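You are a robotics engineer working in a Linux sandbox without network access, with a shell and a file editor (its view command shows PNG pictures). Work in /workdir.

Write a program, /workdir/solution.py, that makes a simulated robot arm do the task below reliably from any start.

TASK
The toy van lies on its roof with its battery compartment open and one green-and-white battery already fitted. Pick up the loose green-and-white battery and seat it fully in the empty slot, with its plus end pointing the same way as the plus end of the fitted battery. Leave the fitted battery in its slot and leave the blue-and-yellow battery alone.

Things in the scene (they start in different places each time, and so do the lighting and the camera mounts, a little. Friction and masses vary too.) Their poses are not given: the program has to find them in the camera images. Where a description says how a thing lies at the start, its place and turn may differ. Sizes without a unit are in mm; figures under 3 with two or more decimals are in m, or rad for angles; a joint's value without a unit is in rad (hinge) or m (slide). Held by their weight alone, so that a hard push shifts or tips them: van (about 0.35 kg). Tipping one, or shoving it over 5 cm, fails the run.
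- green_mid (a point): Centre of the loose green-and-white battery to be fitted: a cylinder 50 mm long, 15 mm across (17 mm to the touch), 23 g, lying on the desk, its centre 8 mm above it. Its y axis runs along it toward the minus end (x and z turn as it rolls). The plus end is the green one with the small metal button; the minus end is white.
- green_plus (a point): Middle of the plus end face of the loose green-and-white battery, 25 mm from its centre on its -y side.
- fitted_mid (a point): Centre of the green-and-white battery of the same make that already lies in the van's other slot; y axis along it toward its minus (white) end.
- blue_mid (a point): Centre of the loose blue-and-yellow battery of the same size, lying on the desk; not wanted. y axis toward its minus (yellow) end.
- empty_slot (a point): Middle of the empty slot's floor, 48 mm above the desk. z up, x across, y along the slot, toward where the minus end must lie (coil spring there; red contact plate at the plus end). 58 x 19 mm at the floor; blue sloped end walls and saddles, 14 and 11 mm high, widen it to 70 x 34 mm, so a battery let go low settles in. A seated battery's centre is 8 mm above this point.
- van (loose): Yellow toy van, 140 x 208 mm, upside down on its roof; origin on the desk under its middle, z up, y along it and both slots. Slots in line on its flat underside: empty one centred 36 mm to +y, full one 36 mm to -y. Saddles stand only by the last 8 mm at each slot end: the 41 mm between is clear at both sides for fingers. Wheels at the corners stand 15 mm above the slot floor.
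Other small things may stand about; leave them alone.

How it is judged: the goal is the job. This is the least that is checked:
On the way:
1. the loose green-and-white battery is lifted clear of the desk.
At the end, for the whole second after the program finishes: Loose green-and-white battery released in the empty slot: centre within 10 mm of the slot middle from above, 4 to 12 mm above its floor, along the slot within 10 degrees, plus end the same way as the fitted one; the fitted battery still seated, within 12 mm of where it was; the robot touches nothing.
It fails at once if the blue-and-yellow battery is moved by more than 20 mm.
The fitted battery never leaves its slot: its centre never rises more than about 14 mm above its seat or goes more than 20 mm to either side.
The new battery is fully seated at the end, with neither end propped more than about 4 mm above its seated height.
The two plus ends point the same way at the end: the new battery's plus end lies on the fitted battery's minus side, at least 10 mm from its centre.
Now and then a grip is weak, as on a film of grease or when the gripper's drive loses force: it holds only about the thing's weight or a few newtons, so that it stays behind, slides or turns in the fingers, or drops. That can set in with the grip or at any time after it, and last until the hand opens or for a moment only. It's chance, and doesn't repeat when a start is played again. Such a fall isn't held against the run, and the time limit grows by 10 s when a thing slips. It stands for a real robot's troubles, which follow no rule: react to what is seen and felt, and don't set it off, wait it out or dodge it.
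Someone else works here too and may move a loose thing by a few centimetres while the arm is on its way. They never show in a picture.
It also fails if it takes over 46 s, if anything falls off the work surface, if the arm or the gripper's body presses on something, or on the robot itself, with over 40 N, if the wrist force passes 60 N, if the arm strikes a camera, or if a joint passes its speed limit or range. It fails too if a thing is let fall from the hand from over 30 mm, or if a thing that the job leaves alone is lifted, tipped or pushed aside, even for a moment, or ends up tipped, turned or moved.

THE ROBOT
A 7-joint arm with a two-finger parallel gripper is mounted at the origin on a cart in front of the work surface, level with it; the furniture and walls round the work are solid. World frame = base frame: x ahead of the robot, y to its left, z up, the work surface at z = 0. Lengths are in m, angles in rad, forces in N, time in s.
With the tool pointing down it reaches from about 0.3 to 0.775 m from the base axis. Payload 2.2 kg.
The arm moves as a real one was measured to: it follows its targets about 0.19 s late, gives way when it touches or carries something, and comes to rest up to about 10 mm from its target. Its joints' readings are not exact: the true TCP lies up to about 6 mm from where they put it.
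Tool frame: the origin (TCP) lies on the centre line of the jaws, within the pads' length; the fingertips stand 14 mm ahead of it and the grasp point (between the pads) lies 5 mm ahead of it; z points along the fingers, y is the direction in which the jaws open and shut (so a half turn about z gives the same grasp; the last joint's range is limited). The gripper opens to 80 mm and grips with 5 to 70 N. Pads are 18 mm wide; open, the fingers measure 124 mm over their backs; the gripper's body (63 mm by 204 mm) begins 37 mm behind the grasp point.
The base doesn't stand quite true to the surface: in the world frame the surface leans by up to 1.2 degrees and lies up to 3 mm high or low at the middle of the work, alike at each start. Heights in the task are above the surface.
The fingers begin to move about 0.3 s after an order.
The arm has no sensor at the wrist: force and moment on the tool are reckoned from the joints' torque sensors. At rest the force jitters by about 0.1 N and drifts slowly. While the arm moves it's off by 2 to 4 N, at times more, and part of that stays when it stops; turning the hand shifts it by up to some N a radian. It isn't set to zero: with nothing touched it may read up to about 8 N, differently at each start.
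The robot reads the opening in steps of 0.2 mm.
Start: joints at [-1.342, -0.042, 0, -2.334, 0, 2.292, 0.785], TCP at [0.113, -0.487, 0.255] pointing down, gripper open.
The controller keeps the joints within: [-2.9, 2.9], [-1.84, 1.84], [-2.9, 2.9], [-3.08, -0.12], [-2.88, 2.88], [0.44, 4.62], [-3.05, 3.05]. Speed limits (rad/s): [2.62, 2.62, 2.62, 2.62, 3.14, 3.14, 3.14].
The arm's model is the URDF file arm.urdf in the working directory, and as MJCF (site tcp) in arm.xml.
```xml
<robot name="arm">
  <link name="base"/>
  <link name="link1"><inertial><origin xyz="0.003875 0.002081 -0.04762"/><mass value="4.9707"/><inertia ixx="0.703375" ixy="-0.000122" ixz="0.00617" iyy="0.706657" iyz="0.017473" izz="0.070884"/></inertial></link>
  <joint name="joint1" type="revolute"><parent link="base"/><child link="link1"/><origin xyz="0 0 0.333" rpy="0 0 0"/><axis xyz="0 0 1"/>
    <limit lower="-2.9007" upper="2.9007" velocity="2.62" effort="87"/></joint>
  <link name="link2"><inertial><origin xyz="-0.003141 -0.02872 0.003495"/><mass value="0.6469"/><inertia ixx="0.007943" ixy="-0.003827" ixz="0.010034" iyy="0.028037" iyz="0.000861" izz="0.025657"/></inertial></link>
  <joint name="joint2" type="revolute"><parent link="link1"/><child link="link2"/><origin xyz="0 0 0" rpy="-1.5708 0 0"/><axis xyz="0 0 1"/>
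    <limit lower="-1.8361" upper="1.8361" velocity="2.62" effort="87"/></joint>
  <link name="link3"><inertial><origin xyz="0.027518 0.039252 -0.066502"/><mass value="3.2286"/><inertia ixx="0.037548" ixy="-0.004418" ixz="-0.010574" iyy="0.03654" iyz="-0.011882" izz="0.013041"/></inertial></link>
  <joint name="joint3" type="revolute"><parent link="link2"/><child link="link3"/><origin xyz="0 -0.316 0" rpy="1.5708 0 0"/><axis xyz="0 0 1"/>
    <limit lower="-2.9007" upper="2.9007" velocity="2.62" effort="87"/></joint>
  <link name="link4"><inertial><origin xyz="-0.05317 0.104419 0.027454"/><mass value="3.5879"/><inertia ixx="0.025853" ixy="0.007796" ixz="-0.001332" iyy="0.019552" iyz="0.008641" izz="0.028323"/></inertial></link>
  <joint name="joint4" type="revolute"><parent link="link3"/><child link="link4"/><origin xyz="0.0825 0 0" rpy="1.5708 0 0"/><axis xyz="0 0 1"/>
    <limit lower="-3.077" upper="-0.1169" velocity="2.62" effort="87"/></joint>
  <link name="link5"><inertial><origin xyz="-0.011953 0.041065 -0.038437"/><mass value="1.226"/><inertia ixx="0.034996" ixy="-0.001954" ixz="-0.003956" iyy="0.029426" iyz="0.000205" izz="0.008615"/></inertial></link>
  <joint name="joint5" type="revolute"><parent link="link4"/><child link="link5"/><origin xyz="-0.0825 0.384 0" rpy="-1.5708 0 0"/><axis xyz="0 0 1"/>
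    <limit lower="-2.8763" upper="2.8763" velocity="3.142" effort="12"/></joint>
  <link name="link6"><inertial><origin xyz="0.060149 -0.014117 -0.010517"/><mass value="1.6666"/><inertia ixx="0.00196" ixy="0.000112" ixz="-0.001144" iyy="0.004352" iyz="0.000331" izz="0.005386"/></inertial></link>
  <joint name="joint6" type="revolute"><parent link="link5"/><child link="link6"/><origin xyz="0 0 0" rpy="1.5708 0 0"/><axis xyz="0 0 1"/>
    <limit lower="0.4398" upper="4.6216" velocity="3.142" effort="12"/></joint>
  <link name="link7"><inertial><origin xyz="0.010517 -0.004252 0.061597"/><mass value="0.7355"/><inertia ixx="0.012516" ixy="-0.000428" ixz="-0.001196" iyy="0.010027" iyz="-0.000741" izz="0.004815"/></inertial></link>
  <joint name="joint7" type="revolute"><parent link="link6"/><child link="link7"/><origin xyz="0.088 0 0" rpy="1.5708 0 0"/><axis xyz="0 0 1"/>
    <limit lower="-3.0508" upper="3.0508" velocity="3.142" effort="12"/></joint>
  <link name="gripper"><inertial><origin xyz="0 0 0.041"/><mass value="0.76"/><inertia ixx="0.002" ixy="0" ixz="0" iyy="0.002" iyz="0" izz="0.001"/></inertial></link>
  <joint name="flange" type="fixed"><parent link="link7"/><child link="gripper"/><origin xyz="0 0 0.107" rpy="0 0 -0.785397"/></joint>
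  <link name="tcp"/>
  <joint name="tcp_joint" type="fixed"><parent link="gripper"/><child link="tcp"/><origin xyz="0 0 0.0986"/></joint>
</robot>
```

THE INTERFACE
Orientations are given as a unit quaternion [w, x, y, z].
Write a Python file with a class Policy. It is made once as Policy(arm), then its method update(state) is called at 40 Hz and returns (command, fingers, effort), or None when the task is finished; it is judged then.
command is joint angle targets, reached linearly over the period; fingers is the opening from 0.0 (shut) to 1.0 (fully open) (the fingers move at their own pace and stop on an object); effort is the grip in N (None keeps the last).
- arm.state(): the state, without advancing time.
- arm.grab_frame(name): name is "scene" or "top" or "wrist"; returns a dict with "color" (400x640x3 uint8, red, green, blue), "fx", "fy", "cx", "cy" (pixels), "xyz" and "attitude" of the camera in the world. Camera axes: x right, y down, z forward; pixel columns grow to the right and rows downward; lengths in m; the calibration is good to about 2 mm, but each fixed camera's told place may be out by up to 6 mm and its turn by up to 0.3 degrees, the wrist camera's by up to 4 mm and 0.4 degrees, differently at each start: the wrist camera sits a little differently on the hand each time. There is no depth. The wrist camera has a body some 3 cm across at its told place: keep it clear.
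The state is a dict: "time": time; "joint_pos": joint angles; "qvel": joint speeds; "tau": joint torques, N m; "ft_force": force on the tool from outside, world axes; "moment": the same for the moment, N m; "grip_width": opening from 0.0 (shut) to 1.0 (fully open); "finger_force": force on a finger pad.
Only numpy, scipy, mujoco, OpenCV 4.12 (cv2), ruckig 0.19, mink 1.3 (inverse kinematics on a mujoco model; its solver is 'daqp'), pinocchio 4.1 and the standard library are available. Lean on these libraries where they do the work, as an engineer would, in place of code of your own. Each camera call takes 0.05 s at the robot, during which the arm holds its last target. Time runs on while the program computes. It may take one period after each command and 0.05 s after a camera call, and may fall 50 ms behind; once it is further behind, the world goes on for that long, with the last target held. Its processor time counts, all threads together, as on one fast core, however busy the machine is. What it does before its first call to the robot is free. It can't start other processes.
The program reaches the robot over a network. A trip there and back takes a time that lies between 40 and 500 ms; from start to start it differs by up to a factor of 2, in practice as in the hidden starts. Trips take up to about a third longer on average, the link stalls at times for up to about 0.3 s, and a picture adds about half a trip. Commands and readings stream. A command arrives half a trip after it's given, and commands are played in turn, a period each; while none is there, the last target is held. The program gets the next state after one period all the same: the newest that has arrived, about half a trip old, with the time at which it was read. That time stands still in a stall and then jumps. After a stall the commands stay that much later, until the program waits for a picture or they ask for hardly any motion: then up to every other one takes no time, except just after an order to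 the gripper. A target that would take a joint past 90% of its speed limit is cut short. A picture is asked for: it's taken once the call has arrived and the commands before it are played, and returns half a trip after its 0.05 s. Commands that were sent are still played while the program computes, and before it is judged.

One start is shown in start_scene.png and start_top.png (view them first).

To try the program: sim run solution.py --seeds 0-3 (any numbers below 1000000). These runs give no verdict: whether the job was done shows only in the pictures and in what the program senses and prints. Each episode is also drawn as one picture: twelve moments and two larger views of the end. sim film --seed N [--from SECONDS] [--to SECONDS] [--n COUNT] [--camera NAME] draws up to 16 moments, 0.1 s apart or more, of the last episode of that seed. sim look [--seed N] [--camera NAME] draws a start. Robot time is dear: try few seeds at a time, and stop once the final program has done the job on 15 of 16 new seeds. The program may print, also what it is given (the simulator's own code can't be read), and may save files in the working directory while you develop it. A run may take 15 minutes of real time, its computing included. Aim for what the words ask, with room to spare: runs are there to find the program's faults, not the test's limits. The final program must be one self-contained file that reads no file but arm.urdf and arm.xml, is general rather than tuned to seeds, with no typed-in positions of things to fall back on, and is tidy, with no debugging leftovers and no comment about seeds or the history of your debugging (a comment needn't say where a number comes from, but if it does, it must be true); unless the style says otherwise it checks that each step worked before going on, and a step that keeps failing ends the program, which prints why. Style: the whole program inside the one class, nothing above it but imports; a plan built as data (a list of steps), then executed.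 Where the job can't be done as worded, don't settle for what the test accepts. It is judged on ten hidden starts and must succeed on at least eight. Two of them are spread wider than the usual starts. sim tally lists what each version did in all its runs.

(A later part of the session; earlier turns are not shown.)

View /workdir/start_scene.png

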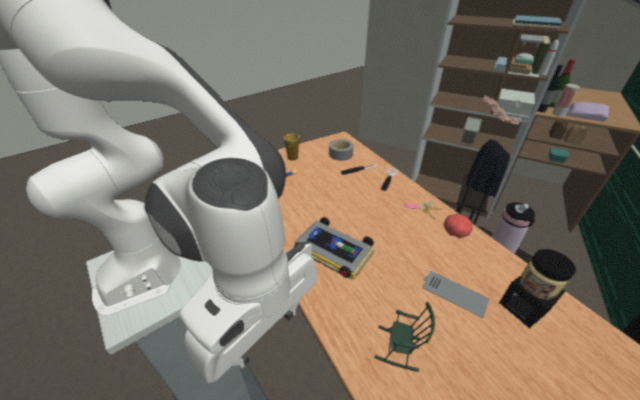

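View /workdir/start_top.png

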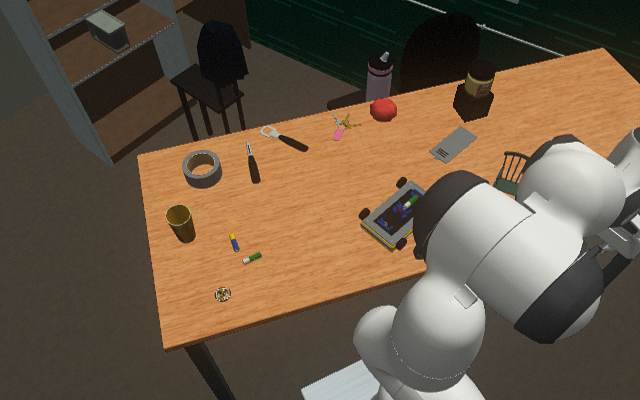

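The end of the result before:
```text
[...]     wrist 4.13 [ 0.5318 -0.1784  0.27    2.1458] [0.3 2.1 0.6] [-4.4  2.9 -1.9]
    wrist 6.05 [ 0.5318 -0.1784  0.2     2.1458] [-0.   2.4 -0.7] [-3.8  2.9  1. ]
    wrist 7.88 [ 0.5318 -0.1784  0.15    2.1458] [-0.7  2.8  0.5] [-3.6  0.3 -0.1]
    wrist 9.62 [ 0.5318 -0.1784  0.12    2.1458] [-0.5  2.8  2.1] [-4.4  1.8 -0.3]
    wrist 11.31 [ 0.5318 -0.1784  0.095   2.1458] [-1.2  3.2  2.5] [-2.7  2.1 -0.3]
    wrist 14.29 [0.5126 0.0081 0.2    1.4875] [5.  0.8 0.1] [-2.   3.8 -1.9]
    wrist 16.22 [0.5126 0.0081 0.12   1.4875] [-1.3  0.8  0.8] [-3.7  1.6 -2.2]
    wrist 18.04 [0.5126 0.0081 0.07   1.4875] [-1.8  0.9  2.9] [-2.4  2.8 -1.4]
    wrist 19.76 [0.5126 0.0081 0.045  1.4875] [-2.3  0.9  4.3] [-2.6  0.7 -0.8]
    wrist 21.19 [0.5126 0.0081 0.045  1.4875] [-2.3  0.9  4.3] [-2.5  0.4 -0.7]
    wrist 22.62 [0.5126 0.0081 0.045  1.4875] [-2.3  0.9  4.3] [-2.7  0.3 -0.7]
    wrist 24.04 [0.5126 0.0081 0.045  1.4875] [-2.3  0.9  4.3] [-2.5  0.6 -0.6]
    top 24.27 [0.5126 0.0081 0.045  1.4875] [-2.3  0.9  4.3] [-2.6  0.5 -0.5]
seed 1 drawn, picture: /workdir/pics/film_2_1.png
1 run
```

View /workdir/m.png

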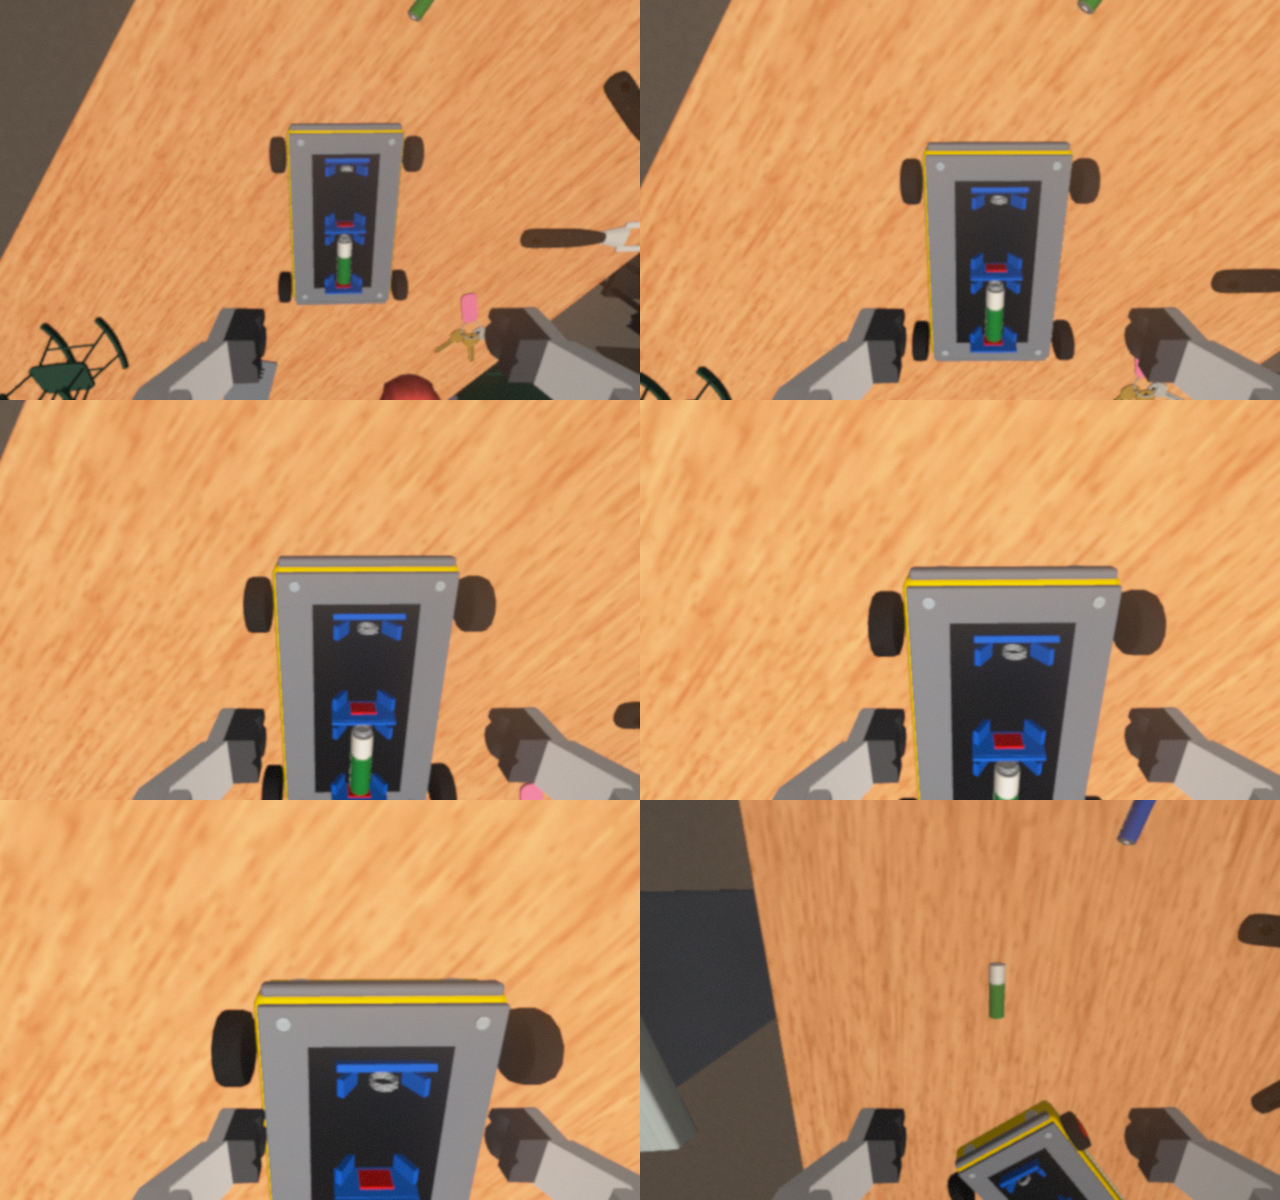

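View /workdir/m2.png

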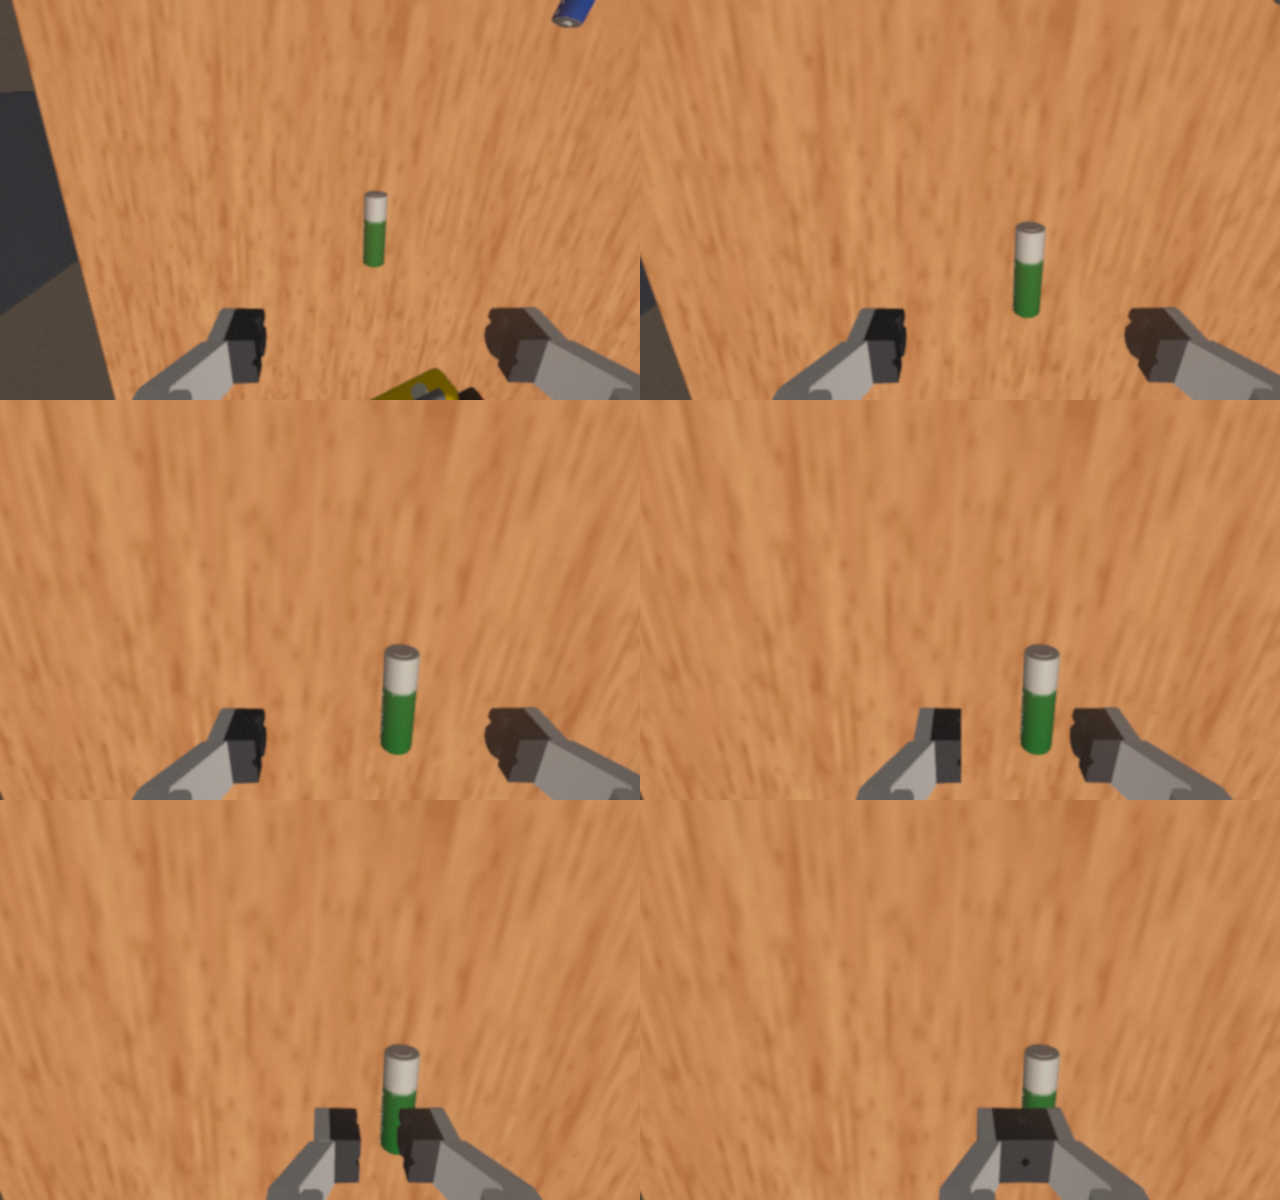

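```bash
cd /workdir; cat > an1.py <<'E'
import pickle,mujoco,numpy as np,cv2
from scipy.spatial.transform import Rotation as R
np.set_printoptions(precision=4,suppress=True,linewidth=150)
l,F=pickle.load(open('dev/p1.pkl','rb'))
m=mujoco.MjModel.from_xml_path('arm.xml');d=mujoco.MjData(m)
def fk(q):
    d.qpos[:]=q;mujoco.mj_kinematics(m,d);return d.site_xpos[0].copy(),d.site_xmat[0].reshape(3,3).copy()
for f in F:
    if f['name']=='wrist':
        p,M=fk(f['st']['joint_pos']);C=R.from_quat(f['attitude'],scalar_first=True).as_matrix()
        print(M.T@(f['xyz']-p),R.from_matrix(M.T@C).as_rotvec(), np.degrees(R.from_matrix(M@R.from_euler('xz',[np.pi,f['x'][3]]).as_matrix().T).as_rotvec()))
for st,x,q,fi in l[::4]:
    if st['time']<12 or 19<st['time']<21: print(round(st['time'],2),x,1000*(fk(st['joint_pos'])[0]-x[:3]).round(4),st['ft_force'].round(1),((st['joint_pos']-q)*1000).round(1),round(st['grip_width'],2))
cv2.imwrite('m.png',np.hstack([cv2.resize(F[4]['color'][130:380,240:480,::-1],None,fx=3.5,fy=3.5,interpolation=cv2.INTER_CUBIC),cv2.resize(F[5]['color'][150:400,250:490,::-1],None,fx=3.5,fy=3.5,interpolation=cv2.INTER_CUBIC)]))
E
python3 an1.py
```

View /workdir/m.png

```bash
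cd /workdir; for s in $(seq 10 39); do sim look --seed $s --camera top >/dev/null; done; python3 -c "
import cv2,numpy as np
im=[cv2.imread(f'pics/look_{i}.png')[80:350,130:500] for i in range(8,38)]
cv2.imwrite('m2.png',np.vstack([np.hstack(im[5*k:5*k+5]) for k in range(6)]))"
```

View /workdir/m2.png

```text
[ 0.0795 -0.0218 -0.0767] [-0.2932 -0.2948  1.5509] [-0.0999 -0.0212 -0.0012]
[ 0.0795 -0.0218 -0.0767] [-0.2931 -0.2948  1.5509] [-0.253  -1.0126 -0.7582]
[ 0.0795 -0.0218 -0.0767] [-0.2931 -0.2948  1.5509] [ 0.4484  0.8644 -0.7536]
[ 0.0795 -0.0218 -0.0767] [-0.2931 -0.2948  1.5509] [ 0.4935  0.7976 -0.7622]
[ 0.0795 -0.0218 -0.0767] [-0.2931 -0.2948  1.5509] [ 0.5199  0.7442 -0.7708]
[ 0.0795 -0.0218 -0.0767] [-0.2931 -0.2948  1.5509] [ 0.5513  0.7249 -0.7767]
[ 0.0795 -0.0218 -0.0767] [-0.2931 -0.2948  1.5509] [0.0188 0.9787 0.7911]
[ 0.0795 -0.0218 -0.0767] [-0.2931 -0.2948  1.5508] [0.0613 0.6272 0.7789]
[ 0.0794 -0.0218 -0.0767] [-0.2931 -0.2949  1.5509] [0.0922 0.5314 0.7732]
[ 0.0795 -0.0218 -0.0767] [-0.2932 -0.2948  1.5509] [0.106  0.5848 0.7654]
[ 0.0795 -0.0218 -0.0767] [-0.2931 -0.2948  1.5509] [0.106 0.581 0.765]
[ 0.0795 -0.0218 -0.0767] [-0.2931 -0.2948  1.5509] [0.1052 0.5821 0.7659]
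[ 0.0795 -0.0218 -0.0767] [-0.2931 -0.2949  1.5509] [0.1056 0.5798 0.7659]
0.0 [ 0.114  -0.4872  0.2557 -1.3408] [-0. -0. -0.] [-0.1 -4.  -1.2] [-1.2 -0.7  1.2 -1.3  0.   2.3  0.1] 1.0
0.72 [ 0.1156 -0.486   0.2557 -1.3279] [-1.6 -1.2 -0. ] [-0.2 -3.9 -1.2] [-4.8  1.5  1.2  1.2 -0.   2.   9.5] 1.0
0.84 [ 0.1228 -0.4807  0.256  -1.2678] [-8.7 -6.5 -0.3] [-0.2 -4.  -1.2] [-21.3  11.5   1.2  12.4   0.    0.8  53. ] 1.0
0.93 [ 0.1372 -0.4701  0.2565 -1.1478] [-22.9 -17.1  -0.8] [-0.8 -3.2 -1.2] [-55.2  30.4   1.6  33.4   0.   -1.2 139.1] 1.0
1.03 [ 0.1581 -0.4546  0.2572 -0.9729] [-42.6 -32.2  -1.5] [-0.7 -4.2  0.2] [-104.7   55.3    3.1   60.2    0.    -3.1  260. ] 1.0
1.12 [ 0.1819 -0.437   0.258  -0.7742] [-61.9 -48.7  -2.3] [ 1.1 -2.8 -1.6] [-156.1   79.3    4.    85.1    0.    -4.   372. ] 1.0
1.23 [ 0.2059 -0.4193  0.2588 -0.5742] [-73.4 -61.5  -3.5] [-1.2 -3.  -1.9] [-192.8   95.3    5.3   99.4   -0.    -3.9  438.1] 1.0
1.32 [ 0.2299 -0.4016  0.2596 -0.3742] [-79.8 -69.6  -4.8] [ 0.6 -4.2 -1.4] [-218.9   99.6    7.3  100.3    0.    -2.9  483. ] 1.0
1.44 [ 0.2538 -0.3839  0.2605 -0.1742] [-74.7 -69.   -5.4] [ 1.4 -4.  -2.2] [-218.7   87.8   11.4   84.6    0.    -1.3  479.8] 1.0
1.52 [ 0.2778 -0.3661  0.2613  0.0258] [-78.6 -72.8  -5.4] [ 2.1 -2.3 -1.1] [-236.9   75.5   14.    70.1    0.     0.8  522.1] 1.0
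1.63 [ 0.3018 -0.3484  0.2621  0.2258] [-73.5 -68.6  -4.4] [ 1.1 -0.9 -0.9] [-228.9   50.4   16.5   43.9    0.     3.5  511.6] 1.0
1.73 [ 0.3257 -0.3307  0.2629  0.4258] [-73.9 -67.6  -3.7] [ 0.8  0.6 -0.5] [-230.6   26.8   17.    19.3    0.     6.6  515.1] 1.0
1.84 [ 0.3497 -0.313   0.2638  0.6258] [-72.7 -65.2  -3. ] [ 1.3  0.9 -2.3] [-225.2    2.5   17.2   -6.3    0.    10.3  506.4] 1.0
1.94 [ 0.3737 -0.2953  0.2646  0.8258] [-73.3 -64.2  -2.7] [1.5 1.2 0.1] [-222.9  -20.    17.4  -31.     0.    14.8  509.8] 1.0
2.03 [ 0.3976 -0.2776  0.2654  1.0258] [-76.7 -63.8  -3.3] [ 1.1  2.1 -1.6] [-223.7  -44.1   17.4  -60.3    0.    20.4  526.1] 1.0
2.13 [ 0.4216 -0.2599  0.2662  1.2258] [-79.2 -61.   -3.4] [-0.9  2.6 -2.3] [-217.5  -72.2   17.5  -93.5    0.    27.2  532.5] 1.0
2.24 [ 0.4456 -0.2422  0.267   1.4258] [-80.1 -57.1  -1.5] [-0.3  3.3 -1. ] [-205.5 -102.5   17.6 -125.7    0.    35.6  531.8] 1.0
2.33 [ 0.4695 -0.2244  0.2679  1.6258] [-84.7 -58.1   0.2] [-0.   2.1 -1.4] [-204.5 -130.8   17.6 -157.7    0.    45.7  556.5] 1.0
2.43 [ 0.4931 -0.207   0.2687  1.8221] [-86.2 -57.9   1.6] [-2.2  2.7 -1.7] [-197.  -152.9   17.6 -185.     0.    57.5  564.4] 1.0
2.53 [ 0.5127 -0.1925  0.2693  1.986 ] [-83.3 -54.8   2.4] [-3.   2.2 -2.2] [-180.7 -162.8   17.6 -199.8    0.    65.4  546.3] 1.0
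2.63 [ 0.5254 -0.1831  0.2698  2.092 ] [-73.2 -46.3   3. ] [-3.8  2.7 -0.9] [-151.6 -155.3   17.6 -192.8    0.    66.6  482.3] 1.0
2.73 [ 0.531  -0.179   0.27    2.1388] [-55.8 -32.8   3.7] [-4.3  2.5 -2. ] [-111.6 -130.2   17.6 -162.    -0.    60.6  372.5] 1.0
2.83 [ 0.5318 -0.1784  0.27    2.1458] [-35.3 -17.    4.2] [-4.3  3.2 -1.2] [ -68.8  -94.4   17.6 -116.6    0.    49.8  245.7] 1.0
2.93 [ 0.5318 -0.1784  0.27    2.1458] [-18.   -4.2   3.9] [-4.2  2.6 -0. ] [-35.4 -60.3  17.6 -74.   -0.   39.3 143.7] 1.0
3.03 [ 0.5318 -0.1784  0.27    2.1458] [-6.6  3.3  2.7] [-2.   2.8 -1.4] [-15.9 -34.3  17.6 -43.2   0.   31.9  79.5] 1.0
3.13 [ 0.5318 -0.1784  0.27    2.1458] [-1.2  5.2  1.2] [-3.5  2.6 -1.3] [ -9.5 -18.7  17.6 -26.3  -0.   28.1  46.7] 1.0
3.23 [ 0.5318 -0.1784  0.27    2.1458] [0.3 4.1 0.3] [-3.6  1.3 -1.4] [ -9.4 -11.8  16.4 -19.3   0.   26.4  30.3] 1.0
3.33 [ 0.5318 -0.1784  0.27    2.1458] [0.3 2.7 0.2] [-5.4  1.5 -1.2] [ -9.3 -10.1  14.1 -17.2  -0.   25.3  22.2] 1.0
3.43 [ 0.5318 -0.1784  0.27    2.1458] [0.3 2.2 0.5] [-5.1  2.1 -0.8] [ -9.3 -10.1  13.1 -16.6   0.   24.6  18.7] 1.0
3.53 [ 0.5318 -0.1784  0.27    2.1458] [0.3 2.1 0.6] [-4.3  2.6 -1.2] [ -9.4 -10.1  13.  -16.2   0.   24.3  17.5] 1.0
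3.63 [ 0.5318 -0.1784  0.27    2.1458] [0.3 2.1 0.6] [-4.2  2.5 -1.4] [ -9.4 -10.1  12.9 -16.1   0.   24.2  17.1] 1.0
3.73 [ 0.5318 -0.1784  0.27    2.1458] [0.3 2.1 0.6] [-4.3  2.6 -1.6] [ -9.3 -10.1  13.  -16.1   0.   24.2  16.9] 1.0
3.83 [ 0.5318 -0.1784  0.27    2.1458] [0.3 2.1 0.6] [-4.3  2.9 -2. ] [ -9.4 -10.1  12.9 -16.1   0.   24.2  16.8] 1.0
4.2 [ 0.5318 -0.1784  0.2694  2.1458] [0.3 2.1 1.2] [-4.5  2.9 -1.8] [ -9.4 -10.8  13.  -15.5   0.   22.8  16.8] 1.0
4.29 [ 0.5318 -0.1784  0.2629  2.1458] [0.3 2.1 7.7] [-4.6  3.  -1.8] [ -9.4 -19.3  12.9  -8.4  -0.    7.2  16.8] 1.0
4.38 [ 0.5318 -0.1784  0.2461  2.1458] [ 0.3  2.1 24.5] [-4.5  3.1 -1.9] [ -9.4 -42.4  13.    8.3  -0.  -32.6  16.8] 1.0
4.48 [ 0.5318 -0.1784  0.2251  2.1458] [ 0.3  2.1 45.5] [-4.6  2.8 -1.8] [ -9.3 -73.8  13.   26.1   0.  -81.9  16.8] 1.0
4.59 [ 0.5318 -0.1784  0.2078  2.1458] [ 0.1  2.1 60.9] [-5.1  2.1 -0.5] [  -9.3  -98.4   12.9   38.2   -0.  -121.9   16.8] 1.0
4.7 [ 0.5318 -0.1784  0.2007  2.1458] [-0.6  2.4 59.5] [-4.6  1.3 -0. ] [  -9.4  -96.2   13.    40.4   -0.  -133.3   16.8] 1.0
4.79 [ 0.5318 -0.1784  0.2     2.1458] [-0.2  2.3 45.9] [-2.7  1.5  0.1] [  -9.4  -74.9   13.    31.     0.  -106.    16.7] 1.0
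4.89 [ 0.5318 -0.1784  0.2     2.1458] [-0.1  2.3 25.9] [-4.6  0.9 -0.7] [ -9.3 -43.1  12.9  17.7   0.  -65.   16.7] 1.0
5.0 [ 0.5318 -0.1784  0.2     2.1458] [-0.4  2.4  8.2] [-5.4  0.7 -2. ] [ -9.4 -12.2  12.9  10.6   0.  -35.   16.6] 1.0
5.1 [ 0.5318 -0.1784  0.2     2.1458] [-0.3  2.4  0.4] [-3.1  2.2 -1. ] [ -9.3   3.2  13.   10.4  -0.  -24.3  16.5] 1.0
5.2 [ 0.5318 -0.1784  0.2     2.1458] [-0.2  2.4 -0.8] [-3.2  2.7  1.2] [ -9.3   5.7  13.   10.4  -0.  -22.7  16.5] 1.0
5.28 [ 0.5318 -0.1784  0.2     2.1458] [-0.1  2.4 -0.7] [-3.4  3.1  0.7] [ -9.3   5.6  13.   10.5   0.  -21.9  16.5] 1.0
5.4 [ 0.5318 -0.1784  0.2     2.1458] [-0.   2.4 -0.7] [-3.4  2.9  1. ] [ -9.3   5.6  13.   10.4   0.  -21.7  16.5] 1.0
5.49 [ 0.5318 -0.1784  0.2     2.1458] [-0.   2.3 -0.7] [-3.5  2.8  0.9] [ -9.4   5.6  12.9  10.4   0.  -21.6  16.5] 1.0
5.59 [ 0.5318 -0.1784  0.2     2.1458] [-0.   2.4 -0.7] [-3.6  2.9  1. ] [ -9.3   5.6  13.   10.4   0.  -21.6  16.5] 1.0
5.7 [ 0.5318 -0.1784  0.2     2.1458] [-0.   2.4 -0.7] [-3.7  2.9  1. ] [ -9.4   5.6  13.   10.5   0.  -21.6  16.5] 1.0
5.79 [ 0.5318 -0.1784  0.2     2.1458] [-0.   2.3 -0.7] [-3.7  2.8  1. ] [ -9.4   5.6  13.   10.5   0.  -21.6  16.5] 1.0
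6.12 [ 0.5318 -0.1784  0.1987  2.1458] [-0.   2.3  0.6] [-3.8  2.8  1. ] [ -9.4   3.3  13.   11.2   0.  -24.6  16.5] 1.0
6.24 [ 0.5318 -0.1784  0.1897  2.1458] [-0.   2.4  9.6] [-3.9  2.8  1.1] [ -9.3 -12.4  13.   15.9   0.  -45.   16.5] 1.0
6.33 [ 0.5318 -0.1784  0.1737  2.1458] [-0.   2.3 25.6] [-4.1  3.   1. ] [ -9.4 -41.7  12.9  22.8   0.  -81.1  16.5] 1.0
6.42 [ 0.5318 -0.1784  0.1583  2.1458] [ 0.2  2.3 41.1] [-4.2  3.   0.9] [  -9.3  -71.3   13.    27.4    0.  -114.5   16.5] 1.0
6.53 [ 0.5318 -0.1784  0.1508  2.1458] [ 0.8  2.1 47.3] [-3.1  2.1  0.7] [  -9.3  -83.6   13.    27.6    0.  -123.1   16.5] 1.0
6.63 [ 0.5318 -0.1784  0.15    2.1458] [ 1.1  2.  40.4] [-2.6  1.8  0.7] [  -9.3  -72.9   13.    20.5    0.  -100.2   16.5] 1.0
6.72 [ 0.5318 -0.1784  0.15    2.1458] [ 0.5  2.2 27.6] [-2.9  0.6 -1.3] [ -9.3 -51.5  13.   11.9  -0.  -69.3  16.5] 1.0
6.84 [ 0.5318 -0.1784  0.15    2.1458] [-0.3  2.6 11. ] [-4.1  2.3 -3.3] [ -9.4 -20.8  13.    6.8   0.  -38.5  16.5] 1.0
6.94 [ 0.5318 -0.1784  0.15    2.1458] [-0.7  2.8  2.7] [-2.5  1.9 -0.9] [ -9.3  -4.1  13.    6.8   0.  -26.2  16.4] 1.0
7.04 [ 0.5318 -0.1784  0.15    2.1458] [-0.9  2.8  0.4] [-2.4  0.8 -0.9] [ -9.3   0.5  12.9   6.8   0.  -23.3  16.4] 1.0
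7.13 [ 0.5318 -0.1784  0.15    2.1458] [-0.7  2.8  0.4] [-3.4  0.4 -0. ] [ -9.3   0.5  13.    6.9   0.  -22.6  16.3] 1.0
7.2 [ 0.5318 -0.1784  0.15    2.1458] [-0.7  2.8  0.5] [-3.5  0.3 -0.4] [ -9.3   0.5  13.    6.9   0.  -22.4  16.3] 1.0
7.3 [ 0.5318 -0.1784  0.15    2.1458] [-0.7  2.7  0.5] [-3.7  0.4 -0.5] [ -9.4   0.5  12.9   6.9  -0.  -22.3  16.3] 1.0
7.43 [ 0.5318 -0.1784  0.15    2.1458] [-0.7  2.7  0.5] [-3.6  0.4 -0.1] [ -9.4   0.5  12.9   6.9   0.  -22.3  16.3] 1.0
7.54 [ 0.5318 -0.1784  0.15    2.1458] [-0.7  2.7  0.5] [-3.8  0.3 -0.2] [ -9.4   0.5  13.    6.9   0.  -22.3  16.3] 1.0
7.64 [ 0.5318 -0.1784  0.15    2.1458] [-0.7  2.8  0.5] [-3.8  0.3 -0.2] [ -9.3   0.5  13.    6.9   0.  -22.3  16.3] 1.0
7.97 [ 0.5318 -0.1784  0.1487  2.1458] [-0.7  2.7  1.8] [-3.5  0.2 -0. ] [ -9.3  -2.2  12.9   7.1  -0.  -25.2  16.3] 1.0
8.06 [ 0.5318 -0.1784  0.1405  2.1458] [-0.7  2.7  9.9] [-3.7  0.4  0.1] [ -9.4 -18.6  12.9   8.2  -0.  -42.8  16.3] 1.0
8.17 [ 0.5318 -0.1784  0.1287  2.1458] [-0.7  2.7 21.8] [-3.6  0.3  0. ] [ -9.4 -43.3  13.    8.9   0.  -68.1  16.3] 1.0
8.27 [ 0.5318 -0.1784  0.1211  2.1458] [-0.6  2.7 29.4] [-4.4  0.4 -0.2] [ -9.4 -59.5  12.9   8.8  -0.  -83.6  16.3] 1.0
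8.37 [ 0.5318 -0.1784  0.12    2.1458] [ 0.   2.5 29.5] [-4.9 -0.2  1.4] [ -9.4 -59.1  13.    8.7   0.  -80.4  16.3] 1.0
8.47 [ 0.5318 -0.1784  0.12    2.1458] [ 0.6  2.3 23.9] [-5.2  1.3  1.1] [ -9.4 -47.4  13.    7.6   0.  -64.3  16.3] 1.0
8.57 [ 0.5318 -0.1784  0.12    2.1458] [ 0.4  2.4 13.8] [-4.   0.3 -2. ] [ -9.4 -27.1  12.9   6.4   0.  -43.6  16.3] 1.0
8.63 [ 0.5318 -0.1784  0.12    2.1458] [0.1 2.6 8.9] [-4.7  1.9 -0.4] [ -9.4 -17.   12.9   6.4   0.  -35.4  16.3] 1.0
8.78 [ 0.5318 -0.1784  0.12    2.1458] [-0.6  2.8  2.5] [-3.8  2.4 -1.7] [ -9.4  -4.2  13.    6.4   0.  -26.2  16.2] 1.0
8.87 [ 0.5318 -0.1784  0.12    2.1458] [-0.6  2.9  2. ] [-4.6  2.1  0.3] [ -9.3  -3.3  12.9   6.4   0.  -25.6  16.2] 1.0
8.96 [ 0.5318 -0.1784  0.12    2.1458] [-0.5  2.8  2.1] [-4.7  2.2 -0.6] [ -9.4  -3.3  13.    6.4   0.  -25.1  16.2] 1.0
9.07 [ 0.5318 -0.1784  0.12    2.1458] [-0.5  2.8  2.1] [-4.5  1.7 -0.6] [ -9.3  -3.3  13.    6.4   0.  -25.   16.2] 1.0
9.17 [ 0.5318 -0.1784  0.12    2.1458] [-0.5  2.8  2.1] [-4.6  1.5 -0.4] [ -9.4  -3.3  12.9   6.4   0.  -24.9  16.2] 1.0
9.28 [ 0.5318 -0.1784  0.12    2.1458] [-0.5  2.8  2.1] [-4.5  1.8 -0.6] [ -9.4  -3.3  13.    6.4   0.  -24.9  16.2] 1.0
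9.36 [ 0.5318 -0.1784  0.12    2.1458] [-0.5  2.8  2.1] [-4.5  1.8 -0.4] [ -9.4  -3.3  12.9   6.4   0.  -24.9  16.2] 1.0
9.7 [ 0.5318 -0.1784  0.1187  2.1458] [-0.5  2.8  3.4] [-4.5  1.9 -0.3] [ -9.4  -6.2  13.    6.3   0.  -27.7  16.2] 1.0
9.78 [ 0.5318 -0.1784  0.1109  2.1458] [-0.5  2.8 11.2] [-4.4  1.8 -0.4] [ -9.3 -23.1  13.    5.6  -0.  -43.8  16.2] 1.0
9.9 [ 0.5318 -0.1784  0.1006  2.1458] [-0.5  2.8 21.5] [-4.7  1.8 -0.3] [ -9.4 -45.9  13.    3.8   0.  -64.8  16.2] 1.0
10.01 [ 0.5318 -0.1784  0.0954  2.1458] [-0.3  2.8 26.6] [-4.4  1.4 -0.4] [ -9.3 -57.1  13.    2.6   0.  -73.8  16.2] 1.0
10.11 [ 0.5318 -0.1784  0.095   2.1458] [ 0.2  2.6 24.2] [-4.4  0.9  0.8] [ -9.3 -51.6  13.    2.5   0.  -65.5  16.2] 1.0
10.21 [ 0.5318 -0.1784  0.095   2.1458] [ 0.4  2.6 17.3] [-3.1 -0.3 -2.2] [ -9.3 -36.9  13.    2.5   0.  -49.4  16.2] 1.0
10.3 [ 0.5318 -0.1784  0.095   2.1458] [-0.3  2.8  9.9] [-3.3  1.7 -2.3] [ -9.4 -21.6  13.    2.5   0.  -35.9  16.2] 1.0
10.39 [ 0.5318 -0.1784  0.095   2.1458] [-1.   3.1  4.7] [-3.9  0.9 -1. ] [ -9.3 -11.1  13.    2.5   0.  -27.9  16.1] 1.0
10.5 [ 0.5318 -0.1784  0.095   2.1458] [-1.4  3.2  2.5] [-2.8  2.6  0.3] [ -9.3  -6.7  13.    2.5   0.  -24.9  16.1] 1.0
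10.59 [ 0.5318 -0.1784  0.095   2.1458] [-1.3  3.2  2.5] [-3.   2.4 -0.2] [ -9.4  -6.6  13.    2.5   0.  -24.5  16.1] 1.0
10.7 [ 0.5318 -0.1784  0.095   2.1458] [-1.3  3.2  2.5] [-2.9  2.2 -0.2] [ -9.4  -6.6  12.9   2.5   0.  -24.3  16.1] 1.0
10.8 [ 0.5318 -0.1784  0.095   2.1458] [-1.3  3.2  2.5] [-2.9  2.  -0.2] [ -9.4  -6.6  12.9   2.5   0.  -24.2  16.1] 1.0
10.91 [ 0.5318 -0.1784  0.095   2.1458] [-1.2  3.2  2.5] [-2.7  2.1 -0.2] [ -9.4  -6.6  13.    2.5   0.  -24.2  16.1] 1.0
11.0 [ 0.5318 -0.1784  0.095   2.1458] [-1.2  3.2  2.5] [-2.7  2.1 -0.3] [ -9.3  -6.6  13.    2.5   0.  -24.2  16.1] 1.0
11.1 [ 0.5318 -0.1784  0.095   2.1458] [-1.2  3.2  2.5] [-2.7  2.2 -0.2] [ -9.3  -6.6  12.9   2.5   0.  -24.1  16.1] 1.0
11.42 [ 0.5318 -0.1784  0.0976  2.1458] [-1.2  3.2 -0.1] [-2.7  2.1 -0.2] [ -9.3  -0.8  13.    3.1   0.  -19.   16.1] 1.0
11.51 [ 0.5318 -0.1784  0.1096  2.1458] [ -1.2   3.2 -12.1] [-2.5  2.  -0.3] [-9.4 25.9 13.   5.4  0.   5.5 16.1] 1.0
11.62 [ 0.5318 -0.1784  0.1325  2.1458] [ -1.2   3.2 -35. ] [-2.7  2.1 -0.3] [-9.4 75.  12.9  6.5  0.  53.4 16.1] 1.0
11.71 [ 0.5318 -0.1784  0.1598  2.1458] [ -0.8   3.  -61.8] [-3.4  1.3 -1.7] [ -9.3 129.9  12.9   3.4   0.  112.5  16.1] 1.0
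11.8 [ 0.5318 -0.1784  0.1835  2.1458] [  1.3   2.3 -81.8] [-5.5  0.6 -3.3] [ -9.4 169.1  13.   -3.   -0.  165.4  16. ] 1.0
11.91 [ 0.5318 -0.1784  0.1967  2.1458] [  4.4   1.2 -81.4] [-3.8  1.8 -4. ] [ -9.4 168.   13.   -5.2   0.  174.7  16. ] 1.0
19.09 [0.5126 0.0081 0.045  1.4875] [-2.7  0.9  4.1] [-2.1  0.3 -1.2] [ -3.4 -14.3   4.6  -4.8   0.  -20.4 -12.6] 1.0
19.18 [0.5126 0.0081 0.045  1.4875] [-2.4  0.9  4.3] [-2.9  0.9 -0.6] [ -3.3 -14.3   4.6  -4.2   0.  -20.4 -12.6] 1.0
19.27 [0.5126 0.0081 0.045  1.4875] [-2.3  0.9  4.3] [-2.5  0.7 -0.8] [ -3.3 -14.3   4.6  -4.1   0.  -20.4 -12.6] 1.0
19.36 [0.5126 0.0081 0.045  1.4875] [-2.3  0.9  4.3] [-2.4  0.9 -0.8] [ -3.4 -14.3   4.6  -4.1   0.  -20.4 -12.6] 1.0
19.49 [0.5126 0.0081 0.045  1.4875] [-2.3  0.9  4.3] [-2.3  0.7 -0.7] [ -3.4 -14.3   4.6  -4.1   0.  -20.4 -12.6] 1.0
19.83 [0.5126 0.0081 0.045  1.4875] [-2.3  0.9  4.3] [-2.6  0.6 -0.9] [ -3.4 -14.3   4.6  -4.1   0.  -20.4 -12.6] 1.0
19.93 [0.5126 0.0081 0.045  1.4875] [-2.3  0.9  4.3] [-2.5  0.6 -1. ] [ -3.4 -14.3   4.6  -4.1   0.  -20.4 -12.6] 1.0
20.02 [0.5126 0.0081 0.045  1.4875] [-2.3  0.9  4.3] [-2.5  0.6 -0.9] [ -3.3 -14.3   4.6  -4.1   0.  -20.4 -12.6] 1.0
20.12 [0.5126 0.0081 0.045  1.4875] [-2.3  0.9  4.3] [-2.6  0.5 -0.8] [ -3.3 -14.3   4.6  -4.    0.  -20.4 -12.6] 1.0
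20.23 [0.5126 0.0081 0.045  1.4875] [-2.3  0.9  4.3] [-2.5  0.6 -0.7] [ -3.3 -14.3   4.6  -4.1   0.  -20.4 -12.6] 0.97
20.32 [0.5126 0.0081 0.045  1.4875] [-2.3  0.9  4.3] [-2.6  0.5 -0.9] [ -3.3 -14.3   4.6  -4.1   0.  -20.4 -12.6] 0.87
20.43 [0.5126 0.0081 0.045  1.4875] [-2.3  0.9  4.3] [-2.4  0.5 -1. ] [ -3.4 -14.3   4.6  -4.1   0.  -20.4 -12.6] 0.73
20.52 [0.5126 0.0081 0.045  1.4875] [-2.3  0.9  4.3] [-2.5  0.5 -0.9] [ -3.3 -14.3   4.6  -4.1   0.  -20.4 -12.6] 0.61
20.62 [0.5126 0.0081 0.045  1.4875] [-2.3  0.9  4.3] [-2.6  0.4 -0.8] [ -3.3 -14.3   4.6  -4.    0.  -20.4 -12.6] 0.52
20.72 [0.5126 0.0081 0.045  1.4875] [-2.3  0.9  4.3] [-2.5  0.4 -0.8] [ -3.3 -14.3   4.6  -4.1   0.  -20.4 -12.6] 0.5
20.83 [0.5126 0.0081 0.045  1.4875] [-2.3  0.9  4.3] [-2.6  0.2 -0.8] [ -3.3 -14.3   4.6  -4.1   0.  -20.4 -12.6] 0.5
20.93 [0.5126 0.0081 0.045  1.4875] [-2.3  0.9  4.3] [-2.6  0.3 -0.7] [ -3.3 -14.3   4.6  -4.    0.  -20.4 -12.6] 0.5
```

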